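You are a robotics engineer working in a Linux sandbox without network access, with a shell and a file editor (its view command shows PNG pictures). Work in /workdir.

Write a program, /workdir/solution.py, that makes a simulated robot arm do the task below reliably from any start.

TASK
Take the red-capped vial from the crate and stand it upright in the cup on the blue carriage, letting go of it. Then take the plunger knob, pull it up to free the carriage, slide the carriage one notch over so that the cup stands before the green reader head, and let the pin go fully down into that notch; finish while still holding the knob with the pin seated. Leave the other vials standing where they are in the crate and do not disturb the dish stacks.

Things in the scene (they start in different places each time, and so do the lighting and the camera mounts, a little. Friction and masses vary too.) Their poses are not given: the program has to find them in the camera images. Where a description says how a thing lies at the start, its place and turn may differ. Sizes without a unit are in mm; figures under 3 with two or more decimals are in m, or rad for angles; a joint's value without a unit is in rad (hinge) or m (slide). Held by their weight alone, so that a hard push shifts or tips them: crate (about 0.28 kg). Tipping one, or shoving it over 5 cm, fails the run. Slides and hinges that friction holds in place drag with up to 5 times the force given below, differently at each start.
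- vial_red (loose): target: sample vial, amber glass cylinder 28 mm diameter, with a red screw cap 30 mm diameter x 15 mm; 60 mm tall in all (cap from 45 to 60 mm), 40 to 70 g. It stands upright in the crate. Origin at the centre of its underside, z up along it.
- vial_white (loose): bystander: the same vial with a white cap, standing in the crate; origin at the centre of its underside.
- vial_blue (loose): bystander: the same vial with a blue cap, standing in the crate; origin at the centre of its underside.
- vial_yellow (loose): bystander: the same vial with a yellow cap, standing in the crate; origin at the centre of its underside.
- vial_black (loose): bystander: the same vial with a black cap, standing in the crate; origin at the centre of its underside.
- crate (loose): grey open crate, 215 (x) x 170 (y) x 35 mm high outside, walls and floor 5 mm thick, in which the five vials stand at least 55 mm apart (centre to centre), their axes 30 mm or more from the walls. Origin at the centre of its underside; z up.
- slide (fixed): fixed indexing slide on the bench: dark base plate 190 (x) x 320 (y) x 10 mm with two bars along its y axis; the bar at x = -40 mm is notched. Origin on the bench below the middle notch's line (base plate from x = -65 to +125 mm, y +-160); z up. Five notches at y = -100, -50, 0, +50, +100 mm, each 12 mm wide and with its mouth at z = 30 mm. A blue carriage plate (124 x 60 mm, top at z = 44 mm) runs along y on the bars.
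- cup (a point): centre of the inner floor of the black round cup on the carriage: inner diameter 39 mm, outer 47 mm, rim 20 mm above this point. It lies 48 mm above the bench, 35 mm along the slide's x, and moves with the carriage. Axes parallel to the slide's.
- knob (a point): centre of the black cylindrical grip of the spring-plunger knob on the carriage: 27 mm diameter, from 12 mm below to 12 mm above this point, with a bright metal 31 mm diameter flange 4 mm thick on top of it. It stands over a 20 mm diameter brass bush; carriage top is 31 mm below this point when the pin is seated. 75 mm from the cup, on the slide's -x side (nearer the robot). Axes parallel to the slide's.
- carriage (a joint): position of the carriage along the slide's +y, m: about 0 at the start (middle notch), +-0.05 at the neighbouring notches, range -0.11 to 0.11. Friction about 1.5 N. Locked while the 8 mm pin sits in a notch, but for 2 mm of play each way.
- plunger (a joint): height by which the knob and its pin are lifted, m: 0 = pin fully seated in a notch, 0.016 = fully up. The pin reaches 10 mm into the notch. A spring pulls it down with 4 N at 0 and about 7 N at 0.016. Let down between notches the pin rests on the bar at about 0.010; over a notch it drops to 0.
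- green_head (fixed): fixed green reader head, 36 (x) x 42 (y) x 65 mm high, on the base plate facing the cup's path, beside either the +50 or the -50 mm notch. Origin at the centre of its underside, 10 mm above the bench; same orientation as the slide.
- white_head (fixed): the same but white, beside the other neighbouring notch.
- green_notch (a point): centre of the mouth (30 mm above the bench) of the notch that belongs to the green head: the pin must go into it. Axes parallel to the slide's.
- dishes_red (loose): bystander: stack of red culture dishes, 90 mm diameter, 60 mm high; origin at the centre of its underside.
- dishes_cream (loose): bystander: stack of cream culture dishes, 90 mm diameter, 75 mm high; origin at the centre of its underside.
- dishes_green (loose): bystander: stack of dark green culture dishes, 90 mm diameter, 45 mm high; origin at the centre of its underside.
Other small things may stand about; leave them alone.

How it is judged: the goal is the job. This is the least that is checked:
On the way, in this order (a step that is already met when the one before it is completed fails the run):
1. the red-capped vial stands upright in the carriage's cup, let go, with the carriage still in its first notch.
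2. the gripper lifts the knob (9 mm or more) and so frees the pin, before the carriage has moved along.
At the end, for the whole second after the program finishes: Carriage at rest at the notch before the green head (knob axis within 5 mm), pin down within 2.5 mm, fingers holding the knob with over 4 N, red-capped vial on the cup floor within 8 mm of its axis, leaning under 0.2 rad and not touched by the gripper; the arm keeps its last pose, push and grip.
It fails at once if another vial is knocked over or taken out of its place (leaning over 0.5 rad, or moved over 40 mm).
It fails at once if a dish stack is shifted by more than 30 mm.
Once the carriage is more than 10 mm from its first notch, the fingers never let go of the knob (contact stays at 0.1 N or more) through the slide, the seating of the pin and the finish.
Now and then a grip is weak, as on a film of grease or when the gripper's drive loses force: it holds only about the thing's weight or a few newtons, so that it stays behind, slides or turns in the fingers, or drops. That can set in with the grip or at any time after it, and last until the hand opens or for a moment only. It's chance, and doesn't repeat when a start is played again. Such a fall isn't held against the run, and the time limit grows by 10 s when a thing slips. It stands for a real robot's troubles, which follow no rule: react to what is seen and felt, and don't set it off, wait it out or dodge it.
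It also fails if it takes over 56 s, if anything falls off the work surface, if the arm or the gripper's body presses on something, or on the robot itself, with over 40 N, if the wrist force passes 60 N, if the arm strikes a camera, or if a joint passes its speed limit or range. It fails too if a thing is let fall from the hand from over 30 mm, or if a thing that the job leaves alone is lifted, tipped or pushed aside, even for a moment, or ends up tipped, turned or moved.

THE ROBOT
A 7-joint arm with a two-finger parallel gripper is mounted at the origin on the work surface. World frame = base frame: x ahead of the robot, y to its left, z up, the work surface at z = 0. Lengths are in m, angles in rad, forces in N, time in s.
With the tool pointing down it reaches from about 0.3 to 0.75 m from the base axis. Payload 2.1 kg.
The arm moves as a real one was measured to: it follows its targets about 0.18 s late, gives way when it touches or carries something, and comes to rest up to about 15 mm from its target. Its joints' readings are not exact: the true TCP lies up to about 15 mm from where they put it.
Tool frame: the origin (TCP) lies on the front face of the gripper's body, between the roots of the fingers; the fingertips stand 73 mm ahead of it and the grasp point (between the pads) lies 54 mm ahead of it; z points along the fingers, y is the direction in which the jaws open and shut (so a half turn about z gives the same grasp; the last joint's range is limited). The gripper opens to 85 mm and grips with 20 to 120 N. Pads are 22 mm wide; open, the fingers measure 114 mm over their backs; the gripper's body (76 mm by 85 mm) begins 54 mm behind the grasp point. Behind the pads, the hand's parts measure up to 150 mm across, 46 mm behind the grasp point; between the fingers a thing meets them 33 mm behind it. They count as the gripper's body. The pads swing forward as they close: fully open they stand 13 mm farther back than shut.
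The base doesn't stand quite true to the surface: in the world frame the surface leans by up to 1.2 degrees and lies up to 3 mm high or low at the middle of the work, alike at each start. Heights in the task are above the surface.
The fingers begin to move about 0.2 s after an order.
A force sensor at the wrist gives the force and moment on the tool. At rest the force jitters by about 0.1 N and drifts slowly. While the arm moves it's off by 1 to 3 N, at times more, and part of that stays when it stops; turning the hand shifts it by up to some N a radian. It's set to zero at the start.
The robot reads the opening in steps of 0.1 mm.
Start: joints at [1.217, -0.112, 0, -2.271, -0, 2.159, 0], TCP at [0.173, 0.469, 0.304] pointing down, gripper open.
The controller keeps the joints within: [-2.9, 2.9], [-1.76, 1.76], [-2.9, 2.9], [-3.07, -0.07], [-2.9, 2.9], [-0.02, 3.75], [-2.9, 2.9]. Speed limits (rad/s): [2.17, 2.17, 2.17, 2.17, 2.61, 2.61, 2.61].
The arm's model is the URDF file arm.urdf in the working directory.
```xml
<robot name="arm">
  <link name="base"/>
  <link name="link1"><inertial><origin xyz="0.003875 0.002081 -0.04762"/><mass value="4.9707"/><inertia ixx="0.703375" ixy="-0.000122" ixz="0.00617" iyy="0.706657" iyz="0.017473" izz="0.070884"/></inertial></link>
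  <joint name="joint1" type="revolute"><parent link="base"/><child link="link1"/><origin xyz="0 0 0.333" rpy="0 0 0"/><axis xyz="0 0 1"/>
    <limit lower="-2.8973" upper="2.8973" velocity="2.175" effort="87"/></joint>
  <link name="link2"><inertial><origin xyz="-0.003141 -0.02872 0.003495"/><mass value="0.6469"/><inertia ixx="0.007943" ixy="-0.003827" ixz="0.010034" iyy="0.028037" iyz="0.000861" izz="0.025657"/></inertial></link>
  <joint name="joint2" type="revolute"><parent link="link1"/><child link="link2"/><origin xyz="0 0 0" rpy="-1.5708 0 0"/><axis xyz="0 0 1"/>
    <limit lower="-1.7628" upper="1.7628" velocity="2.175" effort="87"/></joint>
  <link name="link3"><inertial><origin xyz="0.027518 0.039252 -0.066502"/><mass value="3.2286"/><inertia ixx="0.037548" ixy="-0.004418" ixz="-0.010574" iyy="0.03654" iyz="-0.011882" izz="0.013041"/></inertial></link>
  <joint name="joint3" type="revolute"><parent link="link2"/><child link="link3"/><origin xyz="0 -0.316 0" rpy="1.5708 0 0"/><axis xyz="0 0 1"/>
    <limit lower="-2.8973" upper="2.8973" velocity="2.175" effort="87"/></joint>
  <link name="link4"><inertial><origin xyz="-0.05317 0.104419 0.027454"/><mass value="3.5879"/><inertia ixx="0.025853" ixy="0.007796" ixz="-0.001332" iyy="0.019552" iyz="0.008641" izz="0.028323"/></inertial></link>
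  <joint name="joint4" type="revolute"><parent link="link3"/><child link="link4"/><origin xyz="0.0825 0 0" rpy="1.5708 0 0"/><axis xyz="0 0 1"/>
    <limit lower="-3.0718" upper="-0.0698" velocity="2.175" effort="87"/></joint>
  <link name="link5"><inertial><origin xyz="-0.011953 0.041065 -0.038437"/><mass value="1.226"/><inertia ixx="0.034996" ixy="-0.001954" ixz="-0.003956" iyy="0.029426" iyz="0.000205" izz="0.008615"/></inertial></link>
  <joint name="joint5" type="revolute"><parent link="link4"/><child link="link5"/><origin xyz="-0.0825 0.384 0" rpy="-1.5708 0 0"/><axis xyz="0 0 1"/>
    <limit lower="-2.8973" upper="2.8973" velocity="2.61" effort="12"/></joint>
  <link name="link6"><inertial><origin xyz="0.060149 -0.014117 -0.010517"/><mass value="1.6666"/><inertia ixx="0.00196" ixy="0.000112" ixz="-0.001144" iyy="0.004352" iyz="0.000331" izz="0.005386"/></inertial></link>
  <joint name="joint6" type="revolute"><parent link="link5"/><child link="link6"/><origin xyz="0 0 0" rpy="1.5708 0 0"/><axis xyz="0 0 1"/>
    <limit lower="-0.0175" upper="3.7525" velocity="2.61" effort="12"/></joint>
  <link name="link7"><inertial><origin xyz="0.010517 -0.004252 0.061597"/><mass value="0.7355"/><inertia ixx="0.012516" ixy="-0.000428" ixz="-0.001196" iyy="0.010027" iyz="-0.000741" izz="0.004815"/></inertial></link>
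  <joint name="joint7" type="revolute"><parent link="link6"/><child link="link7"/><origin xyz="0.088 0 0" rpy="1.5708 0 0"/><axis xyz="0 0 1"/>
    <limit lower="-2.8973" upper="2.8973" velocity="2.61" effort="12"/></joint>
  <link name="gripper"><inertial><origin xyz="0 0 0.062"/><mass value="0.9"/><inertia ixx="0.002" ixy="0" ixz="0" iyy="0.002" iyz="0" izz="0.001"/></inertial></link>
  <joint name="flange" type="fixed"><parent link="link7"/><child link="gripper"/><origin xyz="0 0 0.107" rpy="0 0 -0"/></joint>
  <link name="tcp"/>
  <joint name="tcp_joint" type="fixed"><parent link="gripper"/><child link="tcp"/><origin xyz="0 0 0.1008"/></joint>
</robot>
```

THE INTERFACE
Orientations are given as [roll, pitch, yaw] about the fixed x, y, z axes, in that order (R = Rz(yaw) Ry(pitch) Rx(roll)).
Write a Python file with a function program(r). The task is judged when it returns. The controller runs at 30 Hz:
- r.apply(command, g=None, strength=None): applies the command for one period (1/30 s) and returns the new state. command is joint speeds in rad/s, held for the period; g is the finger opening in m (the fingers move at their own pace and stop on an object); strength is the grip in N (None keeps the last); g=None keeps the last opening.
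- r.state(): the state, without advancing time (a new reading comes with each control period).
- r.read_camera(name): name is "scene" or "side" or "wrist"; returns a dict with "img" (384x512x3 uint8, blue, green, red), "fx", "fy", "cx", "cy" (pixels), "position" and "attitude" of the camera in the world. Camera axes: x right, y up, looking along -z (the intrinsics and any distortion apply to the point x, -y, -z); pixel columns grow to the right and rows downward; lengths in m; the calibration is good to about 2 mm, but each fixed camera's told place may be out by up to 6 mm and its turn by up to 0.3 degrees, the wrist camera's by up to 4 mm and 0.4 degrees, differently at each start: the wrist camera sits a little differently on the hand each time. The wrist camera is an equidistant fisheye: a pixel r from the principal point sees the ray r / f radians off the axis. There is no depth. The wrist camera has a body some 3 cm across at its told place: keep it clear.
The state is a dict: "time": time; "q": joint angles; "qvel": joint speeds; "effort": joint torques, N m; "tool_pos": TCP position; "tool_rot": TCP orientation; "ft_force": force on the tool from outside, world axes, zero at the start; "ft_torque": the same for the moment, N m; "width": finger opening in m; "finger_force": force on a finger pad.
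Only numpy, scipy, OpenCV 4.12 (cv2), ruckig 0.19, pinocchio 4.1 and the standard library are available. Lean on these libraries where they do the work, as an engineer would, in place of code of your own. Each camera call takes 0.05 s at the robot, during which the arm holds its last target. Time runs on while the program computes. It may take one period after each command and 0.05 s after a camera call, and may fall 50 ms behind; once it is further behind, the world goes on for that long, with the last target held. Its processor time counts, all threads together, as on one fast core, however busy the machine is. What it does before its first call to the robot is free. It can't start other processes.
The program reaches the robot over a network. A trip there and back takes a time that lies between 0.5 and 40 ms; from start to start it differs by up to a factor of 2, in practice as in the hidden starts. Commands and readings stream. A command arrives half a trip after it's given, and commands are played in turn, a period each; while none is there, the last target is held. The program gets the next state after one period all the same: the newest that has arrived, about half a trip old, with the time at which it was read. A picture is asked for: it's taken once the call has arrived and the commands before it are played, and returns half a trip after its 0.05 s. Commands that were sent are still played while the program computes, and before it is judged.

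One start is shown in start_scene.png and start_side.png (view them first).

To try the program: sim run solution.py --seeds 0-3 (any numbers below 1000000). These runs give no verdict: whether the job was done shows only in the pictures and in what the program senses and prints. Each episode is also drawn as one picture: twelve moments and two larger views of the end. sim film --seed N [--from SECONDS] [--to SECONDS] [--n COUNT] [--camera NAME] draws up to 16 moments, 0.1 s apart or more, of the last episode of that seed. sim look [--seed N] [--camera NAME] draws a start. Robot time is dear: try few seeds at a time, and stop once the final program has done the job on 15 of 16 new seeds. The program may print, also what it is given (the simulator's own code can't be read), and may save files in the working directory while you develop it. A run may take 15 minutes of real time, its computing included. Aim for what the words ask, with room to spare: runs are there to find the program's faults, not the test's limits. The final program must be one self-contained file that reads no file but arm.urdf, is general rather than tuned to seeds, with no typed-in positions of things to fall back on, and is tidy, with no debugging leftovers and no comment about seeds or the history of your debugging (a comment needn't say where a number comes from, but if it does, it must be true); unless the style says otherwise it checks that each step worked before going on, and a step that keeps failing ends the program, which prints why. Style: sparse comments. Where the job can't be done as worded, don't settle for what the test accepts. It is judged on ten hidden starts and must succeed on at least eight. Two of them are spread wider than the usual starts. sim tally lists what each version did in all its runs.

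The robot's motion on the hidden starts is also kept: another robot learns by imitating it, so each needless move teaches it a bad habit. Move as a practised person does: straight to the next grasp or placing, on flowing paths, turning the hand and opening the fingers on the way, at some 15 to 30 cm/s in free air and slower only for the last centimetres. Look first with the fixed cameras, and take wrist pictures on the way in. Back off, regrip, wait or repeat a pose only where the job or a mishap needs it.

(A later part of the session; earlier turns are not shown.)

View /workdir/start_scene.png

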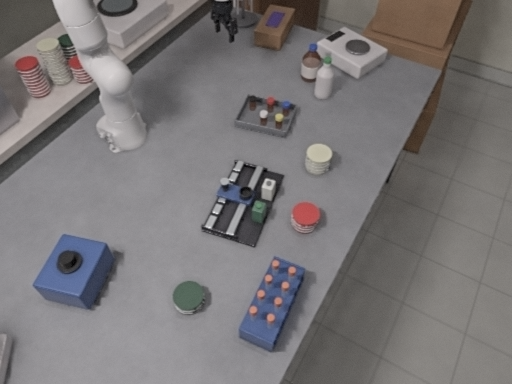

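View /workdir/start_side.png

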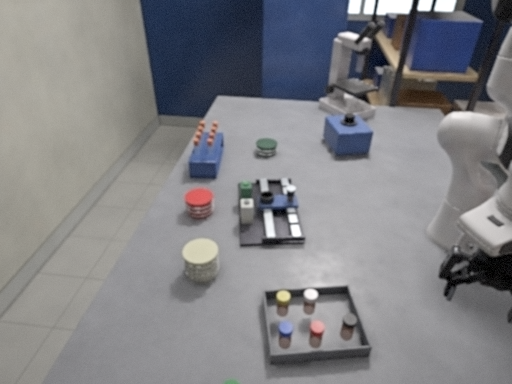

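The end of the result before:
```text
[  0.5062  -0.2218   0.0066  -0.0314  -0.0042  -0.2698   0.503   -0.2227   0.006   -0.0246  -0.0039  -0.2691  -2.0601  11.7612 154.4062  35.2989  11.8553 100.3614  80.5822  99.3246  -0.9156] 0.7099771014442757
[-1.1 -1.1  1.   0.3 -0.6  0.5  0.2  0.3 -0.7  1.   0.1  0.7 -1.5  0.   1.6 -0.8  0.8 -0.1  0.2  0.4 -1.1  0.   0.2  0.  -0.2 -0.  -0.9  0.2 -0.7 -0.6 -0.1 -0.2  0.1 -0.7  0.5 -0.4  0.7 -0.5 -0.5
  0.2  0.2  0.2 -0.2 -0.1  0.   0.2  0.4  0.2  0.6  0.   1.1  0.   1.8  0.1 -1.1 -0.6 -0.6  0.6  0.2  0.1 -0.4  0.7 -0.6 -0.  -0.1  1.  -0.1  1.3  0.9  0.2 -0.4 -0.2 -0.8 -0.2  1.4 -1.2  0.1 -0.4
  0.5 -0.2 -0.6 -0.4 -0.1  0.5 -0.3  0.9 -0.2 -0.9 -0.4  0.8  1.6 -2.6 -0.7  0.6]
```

```bash
cd /workdir; cat > a4.py <<'E'
import pickle,glob,cv2,numpy as np
from scipy.spatial.transform import Rotation as Ro
D=[pickle.load(open(f,'rb')) for f in sorted(glob.glob('data/p0_*.pkl'))]
def px(i,n,pts):
    im=cv2.blur(D[i][n]['img'],(3,3));print(i,n,{k:im[v[1],v[0]][::-1].tolist() for k,v in pts.items()})
px(0,'side',dict(bench=(340,260),red=(264,288),amber=(264,301),amber2=(265,327),yel=(238,290),blue=(205,321),white=(265,316),black=(208,295),floor=(235,325),orange=(203,141),car=(296,188),green=(258,177),bar=(285,210),base=(295,212)))
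px(1,'side',dict(bench=(340,240),red=(278,263),amber=(278,276),amber2=(286,302),yel=(254,252),blue=(238,269),white=(301,270),black=(286,291),floor=(265,290),orange=(205,142),car=(304,182),green=(277,162),bar=(280,197),base=(289,199)))
px(1,'scene',dict(bench=(330,130),red=(272,137),amber=(272,144),yel=(284,151),blue=(299,142),white=(260,132),black=(276,123),floor=(286,139),orange=(275,288),car=(200,225),green=(211,246),bar=(226,215),base=(222,208)))
L=pickle.load(open(sorted(glob.glob('data/p1_*.pkl'))[0],'rb'));D=[{'w':c['img']} for c in L['pics']]
D=[{'w':{'img':d['w']}} for d in D]
px(4,'w',dict(bench=(100,50),red=(262,228),redsh=(278,245),amber=(264,198),amber2=(272,305),floor=(300,250),black=(400,222)))
E
python3 a4.py
```

```text
0 side {'bench': [80, 77, 79], 'red': [121, 52, 51], 'amber': [48, 35, 30], 'amber2': [49, 37, 31], 'yel': [146, 137, 75], 'blue': [55, 74, 129], 'white': [125, 125, 119], 'black': [44, 42, 42], 'floor': [80, 80, 82], 'orange': [110, 77, 68], 'car': [32, 46, 76], 'green': [51, 74, 59], 'bar': [79, 81, 83], 'base': [29, 30, 33]}
1 side {'bench': [147, 148, 147], 'red': [230, 101, 100], 'amber': [119, 100, 95], 'amber2': [118, 97, 91], 'yel': [235, 215, 125], 'blue': [96, 125, 206], 'white': [236, 230, 227], 'black': [104, 101, 100], 'floor': [150, 149, 150], 'orange': [181, 135, 121], 'car': [80, 98, 142], 'green': [80, 107, 90], 'bar': [75, 73, 76], 'base': [60, 59, 64]}
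1 scene {'bench': [140, 143, 142], 'red': [185, 152, 152], 'amber': [79, 65, 64], 'yel': [196, 188, 157], 'blue': [129, 136, 166], 'white': [200, 197, 196], 'black': [139, 138, 138], 'floor': [146, 146, 147], 'orange': [71, 79, 101], 'car': [95, 103, 123], 'green': [99, 120, 103], 'bar': [155, 155, 157], 'base': [101, 102, 104]}
4 w {'bench': [153, 153, 152], 'red': [190, 88, 87], 'redsh': [106, 54, 53], 'amber': [98, 86, 82], 'amber2': [100, 88, 85], 'floor': [137, 136, 137], 'black': [89, 87, 86]}
```

```bash
cd /workdir; cat > vis.py <<'E'
import cv2
import numpy as np
import pinocchio as pin
from ruckig import InputParameter, OutputParameter, Ruckig, Synchronization
from scipy.optimize import least_squares

cv2.setNumThreads(1)

UP = np.array([0.0, 0.0, 1.0])

# Vial, in its own frame.
VIAL_H, VIAL_R, CAP_H, CAP_R = 0.060, 0.014, 0.015, 0.015
CRATE_FLOOR = 0.005
# Slide, in its own frame.
CUP = np.array([0.035, 0.0, 0.048])
KNOB_TOP = np.array([-0.040, 0.0, 0.091])
PITCH, FLANGE_R = 0.050, 0.0155
BAR_Z, BAR_HALF, BAR_END = 0.030, 0.012, 0.155
PLATE_X, PLATE_HALF, PLATE_Z = (-0.064, 0.060), 0.030, 0.044
HEAD_X, HEAD_Z = 0.100, 0.072

# Weights on (blue, green, red).
GREY, BLUE, RED = np.array([[0.2, 0.2, 0.2], [1.0, 0.0, -1.0], [-0.5, -0.5, 1.0]])


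class Failure(Exception):
    pass


def turn(yaw):
    return pin.rpy.rpyToMatrix(0.0, 0.0, float(yaw))


def heading(rot):
    return np.arctan2(rot[1, 0], rot[0, 0])


def unit(v):
    return v / np.maximum(np.linalg.norm(v, axis=-1, keepdims=True), 1e-9)


# ---------------------------------------------------------------- pictures

class View:
    def __init__(self, shot, fisheye):
        self.img = shot["img"].astype(np.float32)
        self.pos = np.asarray(shot["position"], float)
        self.rot = pin.rpy.rpyToMatrix(np.asarray(shot["attitude"], float)) * [1, -1, -1]
        self.focal = np.array([shot["fx"], shot["fy"]])
        self.centre = np.array([shot["cx"], shot["cy"]])
        self.fisheye = fisheye

    def project(self, points):
        p = (points - self.pos) @ self.rot
        if self.fisheye:
            r = np.hypot(p[..., 0], p[..., 1]) + 1e-12
            scale = np.arctan2(r, p[..., 2]) / r
        else:
            scale = 1 / np.maximum(p[..., 2], 1e-3)
        return self.centre + self.focal * p[..., :2] * scale[..., None]

    def sample(self, pixels):
        return cv2.remap(self.img, pixels.astype(np.float32), None, cv2.INTER_LINEAR,
                         borderMode=cv2.BORDER_REPLICATE)

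    def plan(self, grid, z):
        """Colour scores on the level plane at z, with the bench taken as neutral grey."""
        img = self.sample(self.project(np.dstack([grid, np.full(grid.shape[:2], z)])))
        some = img[::4, ::4].reshape(-1, 3) + 1
        tint = np.median(some / some.mean(1, keepdims=True), 0)
        b, g, r = cv2.split((img / (tint * np.percentile(some, 60))).astype(np.float32))
        light = (b + g + r) / 3
        scores = {"red": r - g - 1.5 * np.abs(g - b), "blue": b - r, "green": g - np.maximum(r, b),
                  "yellow": np.minimum(r, g) - b, "amber": (r - b) / (light + 0.1) * (light < 0.9)}
        scores = {name: np.tanh(5 * np.maximum(s, 0)) for name, s in scores.items()}
        scores["light"] = np.log(light + 0.1)
        return scores


def make_grid(low, high, step):
    return np.dstack(np.meshgrid(np.arange(low[0], high[0], step), np.arange(low[1], high[1], step)))


def contrast(inside, outside):
    return (inside / inside.sum() - outside / outside.sum()).astype(np.float32)


def spot(score, step, inner=0.012, ring=(0.022, 0.032)):
    """How far a cap-sized patch stands out from its surroundings."""
    n = int(ring[1] / step) + 1
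    r = np.hypot(*np.mgrid[-n:n + 1, -n:n + 1]) * step
    return cv2.filter2D(score, -1, contrast(r <= inner, (r >= ring[0]) & (r <= ring[1])))


def spread(score, step, radius):
    n = 2 * int(round(radius / step)) + 1
    return cv2.dilate(score, np.ones((n, n), np.uint8))


def peak(score, grid):
    i = np.unravel_index(np.argmax(score), score.shape)
    return grid[i].copy(), float(score[i])


WORK_AREA = (0.20, -0.55), (0.85, 0.60)


def find_vials(views):
    """Red cap and the four other vials on the bench plane, from the fixed cameras."""
    step, z = 0.003, CRATE_FLOOR + VIAL_H - 0.004
    grid = make_grid(*WORK_AREA, step)
    plans = [view.plan(grid, z) for view in views]
    spots = {c: [np.maximum(spot(p[c], step), 0) for p in plans] for c in ("red", "blue", "yellow")}
    both = {c: np.sqrt(spread(a, step, 0.009) * spread(b, step, 0.009)) for c, (a, b) in spots.items()}
    company = spread(both["blue"], step, 0.17) + spread(both["yellow"], step, 0.17)
    red, strength = peak(both["red"] * company, grid)
    if strength < 0.03:
        raise Failure("no red-capped vial seen")

    # Each camera is re-centred on the red cap, which takes out its calibration error.
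    near = np.linalg.norm(grid - red, axis=2) < 0.025
    centres = [peak(s * near, grid)[0] for s in spots["red"]]
    local = make_grid((-0.2, -0.2), (0.2, 0.2), step)
    caps = [view.plan(local + c, z) for view, c in zip(views, centres)]
    bodies = sum(spot(view.plan(local + c, 0.030)["amber"], step) for view, c in zip(views, centres))
    free = np.linalg.norm(local, axis=2) > 0.045
    others = []
    for colour, sign in ("blue", 1), ("yellow", 1), ("light", 1), ("light", -1):
        cap = sum(np.minimum(sign * spot(c[colour], step), 0.5) for c in caps)
        place, _ = peak((cap + bodies) * np.clip(bodies, 0.05, 0.4) * free, local)
        free &= np.linalg.norm(local - place, axis=2) > 0.045
        others.append(place)
    return np.mean(centres, 0), np.array(others)


SLIDE_STEP = 0.004
SLIDE_CELLS = make_grid((-0.16, -0.16), (0.162, 0.162), SLIDE_STEP)


def slide_patterns(yaw):
    x, y = np.moveaxis(SLIDE_CELLS @ turn(yaw)[:2, :2], 2, 0)
    out = np.maximum(np.abs(x - np.mean(PLATE_X)) - np.ptp(PLATE_X) / 2, np.abs(y) - PLATE_HALF)
    plate = contrast((out < 0) & (np.hypot(x - CUP[0], y) > 0.022), (out > 0.004) & (out < 0.024))
    off_bar = np.minimum(np.abs(x - KNOB_TOP[0]), np.abs(x - CUP[0])) - BAR_HALF
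    along = (np.abs(y) > 0.04) & (np.abs(y) < 0.145)
    return plate, contrast(along & (off_bar < -0.002), along & (off_bar > 0.002) & (off_bar < 0.012))


def match_slide(views, low, high, yaws, z=0.0):
    """Best place and turn for a blue plate lying across two bright bars."""
    grid = make_grid(np.array(low) - 0.16, np.array(high) + 0.16, SLIDE_STEP)
    blue = sum(v.plan(grid, z + PLATE_Z)["blue"] for v in views) / len(views)
    light = sum(v.plan(grid, z + BAR_Z)["light"] for v in views) / len(views)
    n = len(SLIDE_CELLS) // 2
    found = []
    for yaw in yaws:
        plate, bars = (np.maximum(cv2.matchTemplate(img, pattern, cv2.TM_CCORR), 0)
                       for img, pattern in zip((blue, light), slide_patterns(yaw)))
        found.append((*peak(plate * bars, grid[n:, n:]), yaw))
    place, strength, yaw = max(found, key=lambda f: f[1])
    return pin.SE3(turn(yaw), np.append(place, z)), strength


def find_slide(views):
    """The slide's rough pose and the sign of the notch that belongs to the green head."""
    pose, _ = match_slide(views, *WORK_AREA, np.arange(-1.2, 1.21, 0.12))
    place = pose.translation[:2]
    pose, strength = match_slide(views, place - 0.02, place + 0.02,
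                                 heading(pose.rotation) + np.arange(-0.12, 0.13, 0.03))
    if strength < 0.02:
        raise Failure("no slide seen")
    local = make_grid((-0.1, -0.2), (0.3, 0.2), SLIDE_STEP)
    grid = local @ pose.rotation[:2, :2].T + pose.translation[:2]
    green = sum(view.plan(grid, HEAD_Z)["green"] for view in views)
    left, right = (green[np.linalg.norm(local - (HEAD_X, y), axis=2) < 0.022].mean() for y in (PITCH, -PITCH))
    if abs(left - right) < 0.05:
        raise Failure("cannot tell which head is the green one")
    return pose, np.sign(left - right)


# ---------------------------------------------------------------- edge models
# An edge point is a row: place, direction along the edge, outward direction, colour that is stronger inside.

def edge_rows(points, along, outward, colour):
    return np.hstack([np.broadcast_to(part, points.shape) for part in (points, along, outward, colour)])


def line(a, b, outward, colour, spacing=0.006):
    a, b = np.array(a), np.array(b)
    n = max(int(np.linalg.norm(b - a) / spacing), 2)
    return edge_rows(a + (b - a) * ((np.arange(n) + 0.5) / n)[:, None], unit(b - a), outward, colour)


def rim(centre, radius, colour, eye=None, near=False):
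    """A circle round z; given the eye, only the half that faces it or the half that does not."""
    angle = np.linspace(0, 2 * np.pi, 40, endpoint=False)
    radial = np.stack([np.cos(angle), np.sin(angle), 0 * angle], 1)
    rows = edge_rows(centre + radius * radial, np.cross(UP, radial), radial, colour)
    if eye is None:
        return rows
    return rows[(np.sum(radial * (eye - rows[:, :3]), 1) > 0) == near]


def vial_edges(eye):
    top = eye[2] > VIAL_H
    rows = [rim(UP * VIAL_H, CAP_R, RED, eye, not top), rim(UP * (VIAL_H - CAP_H), CAP_R, RED, eye, top),
            rim(UP * 0, VIAL_R, RED, eye, eye[2] > 0)]
    for radius, low, high in (VIAL_R, 0.0, VIAL_H - CAP_H - 0.005), (CAP_R, VIAL_H - CAP_H, VIAL_H):
        distance = np.hypot(*eye[:2])
        if distance > 2 * radius:
            for side in -1, 1:
                radial = turn(np.arctan2(eye[1], eye[0]) + side * np.arccos(radius / distance))[:, 0]
                rows.append(line(radius * radial + UP * low, radius * radial + UP * high, radial, RED, 0.005))
    rows = np.vstack(rows)
    return rows, np.zeros((len(rows), 3, 0))


def slide_edges(eye, shift):
    """Edges of bars, carriage and flange, and how each moves with (carriage, plunger)."""
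    ex, ey, _ = np.eye(3)
    bars = []
    teeth = [(0.006, 0.044), (0.056, 0.094), (0.106, BAR_END)]
    for side in -1, 1:
        for x, spans in (KNOB_TOP[0], teeth), (CUP[0], [(0.0, BAR_END)]):
            for a, b in spans:
                for s in -1, 1:
                    edge = x + s * BAR_HALF
                    bars.append(line((edge, side * (a + 0.002), BAR_Z), (edge, side * (b - 0.002), BAR_Z), s * ex, GREY, 0.008))
                for y, s in (a, -side), (b, side):
                    if y < BAR_END:
                        bars.append(line((x - 0.01, side * y, BAR_Z), (x + 0.01, side * y, BAR_Z), s * ey, GREY, 0.005))
    bars = np.vstack(bars)
    sight = bars[:, 1] + (eye[1] - bars[:, 1]) * (PLATE_Z - BAR_Z) / (eye[2] - BAR_Z)
    bars = bars[np.minimum(np.abs(sight - shift), np.abs(bars[:, 1] - shift)) > PLATE_HALF + 0.004]

    # A side of the plate that faces the eye is blue too, so only the others give the top's outline.
    (x0, x1), h = PLATE_X, PLATE_HALF
    sides = [((x0, -h, PLATE_Z), (x0, h, PLATE_Z), -ex), ((x0, -h, PLATE_Z), (x1, -h, PLATE_Z), -ey),
             ((x0, h, PLATE_Z), (x1, h, PLATE_Z), ey), ((x1, -h, PLATE_Z), (x1, h, PLATE_Z), ex)]
    eye = eye - shift * ey
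    plate = np.vstack([line(a, b, out, BLUE, 0.004) for a, b, out in sides if out @ unit(eye - a) < 0.1])
    flange = rim(KNOB_TOP, FLANGE_R, GREY - BLUE / 2)
    moves = np.zeros((len(bars) + len(plate) + len(flange), 3, 2))
    moves[len(bars):, 1, 0] = 1
    moves[-len(flange):, 2, 1] = 1
    return np.vstack([bars, plate, flange]), moves


def fit_edges(view, model, pose, joints, sigma, reaches, lowest_row):
    """Refines a pose and joint values on the picture's edges; also gives the share of edges that agree."""
    x = np.zeros(len(sigma))

    def placed(x):
        return pose * pin.SE3(pin.exp3(x[3:6]), x[:3])

    def pixels(x, points, moves):
        at = placed(x)
        return view.project((points + moves @ (joints + x[6:])) @ at.rotation.T + at.translation)

    for reach in reaches:
        rows, moves = model(placed(x).actInv(view.pos), *(joints + x[6:])[:1])
        uv = pixels(x, rows[:, :3], moves)
        seen = np.all((uv > 6) & (uv < (view.img.shape[1] - 6, lowest_row)), 1)
        rows, moves, uv = rows[seen], moves[seen], uv[seen]
        if len(rows) < 20:
            return pose, joints, 0.0
        points, colour = rows[:, :3], rows[:, 9:]
        along = unit(pixels(x, points + 1e-3 * rows[:, 3:6], moves) - uv)
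        normal = along[:, ::-1] * (1, -1)
        normal *= np.sign(np.sum(normal * (pixels(x, points + 1e-3 * rows[:, 6:9], moves) - uv), 1))[:, None]
        offsets = np.arange(-reach - 1.5, reach + 1.6, 0.5)
        across = uv[:, None] + offsets[:, None] * normal[:, None]
        profile = np.einsum("nkc,nc->nk", sum(view.sample(across + s * along[:, None]) for s in (-1, 0, 1)) / 3, colour)
        drop = profile[:, :-4] + profile[:, 1:-3] - profile[:, 3:-1] - profile[:, 4:]
        offsets = offsets[2:-2]
        k = 1 + np.argmax((drop / (1 + 0.5 * (offsets / reach) ** 2))[:, 1:-1], 1)
        before, best, after = (drop[np.arange(len(k)), k + d] for d in (-1, 0, 1))
        vertex = np.clip((before - after) / np.minimum(2 * (before - 2 * best + after), -1e-6), -1, 1)
        edge = uv + (offsets[k] + 0.5 * vertex)[:, None] * normal
        weight = np.clip((best - 6) / 20, 0, 1)

        def misses(x):
            return np.sum((pixels(x, points, moves) - edge) * normal, 1)

        def cost(x, scale=0.25 * reach):
            miss = misses(x) / scale
            return np.concatenate([1.5 * weight * np.sign(miss) * np.sqrt(np.log1p(miss ** 2)), x / sigma])

        x = least_squares(cost, x, method="lm", x_scale=sigma, ftol=1e-3, max_nfev=12 * len(x)).x
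    return placed(x), joints + x[6:], np.mean((np.abs(misses(x)) < 1.2) & (weight > 0))
E
cat > t1.py <<'E'
from vis import *
import pickle,glob,time
np.set_printoptions(precision=1,suppress=True,linewidth=200)
D=[pickle.load(open(f,'rb')) for f in sorted(glob.glob('data/p0_*.pkl'))]
out=[]
for d in D:
    V=[View(d[n],False) for n in('scene','side')]
    t=time.process_time();red,oth=find_vials(V);t1=time.process_time();pose,sg=find_slide(V);t2=time.process_time()
    print(red*1e3,np.linalg.norm(oth,axis=1)*1e3,pose.translation*1e3,heading(pose.rotation),sg,t1-t,t2-t1)
    im=cv2.resize(d['side']['img'],None,fx=2,fy=2)
    for p in [red,*(red+oth)]:
        cv2.circle(im,tuple((V[1].project(np.append(p,.061))*2+.5).astype(int)),3,(0,255,0),-1)
    rows,_=slide_edges(pose.actInv(V[1].pos),0)
    for p in list(rows[:,:3])+[np.array([.1,sg*.05,.075])]:cv2.circle(im,tuple((V[1].project(pose.act(p))*2+.5).astype(int)),1,(0,255,255),-1)
    out.append(im[280:740,330:780])
cv2.imwrite('pics/t1.png',np.vstack([np.hstack(out[:4]),np.hstack(out[4:8])]))
L=pickle.load(open(sorted(glob.glob('data/p1_*.pkl'))[0],'rb'))
V=[View(L[n],False) for n in('scene','side')];red,oth=find_vials(V);pose,sg=find_slide(V);print(red*1e3,pose.translation*1e3)
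out=[]
def draw(c,v,rows,moves,j,p):
    im=cv2.resize(c['img'],None,fx=2,fy=2)
    for u in v.project((rows[:,:3]+moves@j)@p.rotation.T+p.translation):cv2.circle(im,tuple(((u*2+.5)*16).astype(int)),16,(0,255,0),-1,8,4)
    out.append(im[:600,100:900])
for i,c in enumerate(L['pics']):
    v=View(c,True);t=time.process_time()
    if 2<=i<=10:
        g=make_grid(red-.06,red+.06,.002);p,s=peak(spot(v.plan(g,.062)['red'],.002),g)
        p,j,q=fit_edges(v,vial_edges,pin.SE3(np.eye(3),np.append(p,.005)),np.zeros(0),np.array([.01,.01,.015,.02,.02,.01]),(6,3,2),380)
        print(i,p.act(UP*.05)*1e3,pin.log3(p.rotation)*1e3,q,s,time.process_time()-t)
        if i in(2,4):draw(c,v,*vial_edges(p.actInv(v.pos)),j,p)
    if i>=10:
        t=time.process_time()
        p,s=match_slide([v],pose.translation[:2]-.04,pose.translation[:2]+.04,heading(pose.rotation)+np.array([-.05,0,.05]));t1=time.process_time()
        p,j,q=fit_edges(v,slide_edges,p,np.zeros(2),np.array([.01,.01,.015,.03,.03,.05,.002,.0005]),(8,4,2),232)
        print(i,p.act(CUP+[0,j[0],0])*1e3,pin.rpy.matrixToRpy(p.rotation)*1e3,j*1e3,q,s,t1-t,time.process_time()-t1)
        if i in(10,13,14,15):draw(c,v,*slide_edges(p.actInv(v.pos),j[0]),j,p)
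cv2.imwrite('pics/t2.png',np.vstack([np.hstack(out[i:i+2]) for i in(0,2,4)]))
E
python3 t1.py
```

View /workdir/pics/t1.png

View /workdir/pics/t2.png

```text
[543.5 315.5] [160.6  64.8  82.7 134.4] [ 512. -130.    0.] 0.2699999999999987 -1.0 0.09709747199999996 0.154894203
[513.5 221. ] [102.2  67.1  62.  104.1] [ 496. -210.    0.] -0.3000000000000009 -1.0 0.10646701099999989 0.1542424040000001
[633.5 231.5] [136.3  73.7 152.9  65.4] [ 428. -206.    0.] -0.24000000000000088 -1.0 0.0928597630000001 0.1488105289999999
[480.5 282.5] [140.   82.7 121.7  80. ] [572. -50.   0.] -0.120000000000001 1.0 0.09306798400000016 0.14466450400000008
[519.5 324.5] [ 91.7  80.   65.  102.7] [ 424. -226.    0.] 0.02999999999999889 -1.0 0.10484458600000002 0.13802566599999988
[456.5 321.5] [ 63.1  68.4 104.3  79.6] [ 516. -122.    0.] -0.27000000000000085 -1.0 0.09888224000000001 0.14265459800000002
[588.5 260. ] [104.2  64.5 129.7  80. ] [ 508. -150.    0.] -0.090000000000001 1.0 0.09731056999999987 0.15961257900000003
[552.5 270.5] [ 88.1 145.7 127.1  59.4] [556. -34.   0.] -0.180000000000001 -1.0 0.09960024599999961 0.1433895810000001
[513.5 221. ] [ 496. -210.    0.]
2 [536.3 217.1  46.8] [ -6.2 -12.5   0. ] 0.9135802469135802 0.9173324108123779 0.017880821000000324
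3 [531.4 217.2  40.2] [ 17.8 -65.    0.1] 0.8 0.9928122162818909 0.02509044299999985
4 [527.2 217.2  49.7] [-16. -26.   0.] 0.9125 0.9875036478042603 0.013254516000000383
5 [527.1 217.3  49.7] [  2.  -30.9   0. ] 0.7848101265822784 0.988414466381073 0.01913473099999985
6 [527.4 217.4  49.3] [ -7.9 -32.7   0. ] 0.810126582278481 0.9879074096679688 0.02020204399999992
7 [530.1 216.   45. ] [  47.9 -129.5    0.1] 0.9746835443037974 0.9949444532394409 0.012236794000000106
8 [529.2 216.6  44.5] [  73.1 -108.4    0.1] 0.9367088607594937 0.9960349798202515 0.019297604999999773
9 [524.4 220.2  41.6] [ 3.5 -6.9  0. ] 0.7777777777777778 0.9687362313270569 0.016519870999999853
10 [520.6 225.1  37.9] [-8.2 -0.7 -0. ] 0.8024691358024691 0.9125562310218811 0.01548667799999981
10 [ 544.7 -230.2   58.2] [ -24.5  -20.6 -271.9] [-0.1  0.2] 0.8538812785388128 0.583050012588501 0.011694438999999779 0.02305429400000003
11 [ 540.7 -231.8   55.9] [ -26.3  -16.  -271.8] [-0.7 -1.3] 0.9610894941634242 0.5517271161079407 0.010722619000000044 0.02318479799999995
12 [ 539.5 -232.5   55.3] [ -28.9  -16.6 -272.7] [-0.7 -1.6] 0.9653846153846154 0.5521041750907898 0.010947453999999635 0.025856634000000156
13 [ 539.7 -230.8   55.4] [ -30.9  -14.9 -270.7] [-0.9 -2.3] 0.9957081545064378 0.4919447898864746 0.011607723000000014 0.026885692000000017
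14 [ 539.9 -228.7   54.6] [ -32.9   -7.2 -269.7] [-1.1 -0.1] 1.0 0.42364659905433655 0.012939460000000125 0.022534142999999673
15 [ 536.7 -231.5   55.8] [ -37.8  -34.  -271.8] [-1.2 -1.2] 0.943127962085308 0.5894798040390015 0.011322542999999463 0.026373998000000398
16 [ 538.8 -233.    56.7] [ -28.7  -22.1 -273.1] [-0.7 -0.4] 0.963963963963964 0.4973967969417572 0.010375746999999436 0.027726984000000066
```

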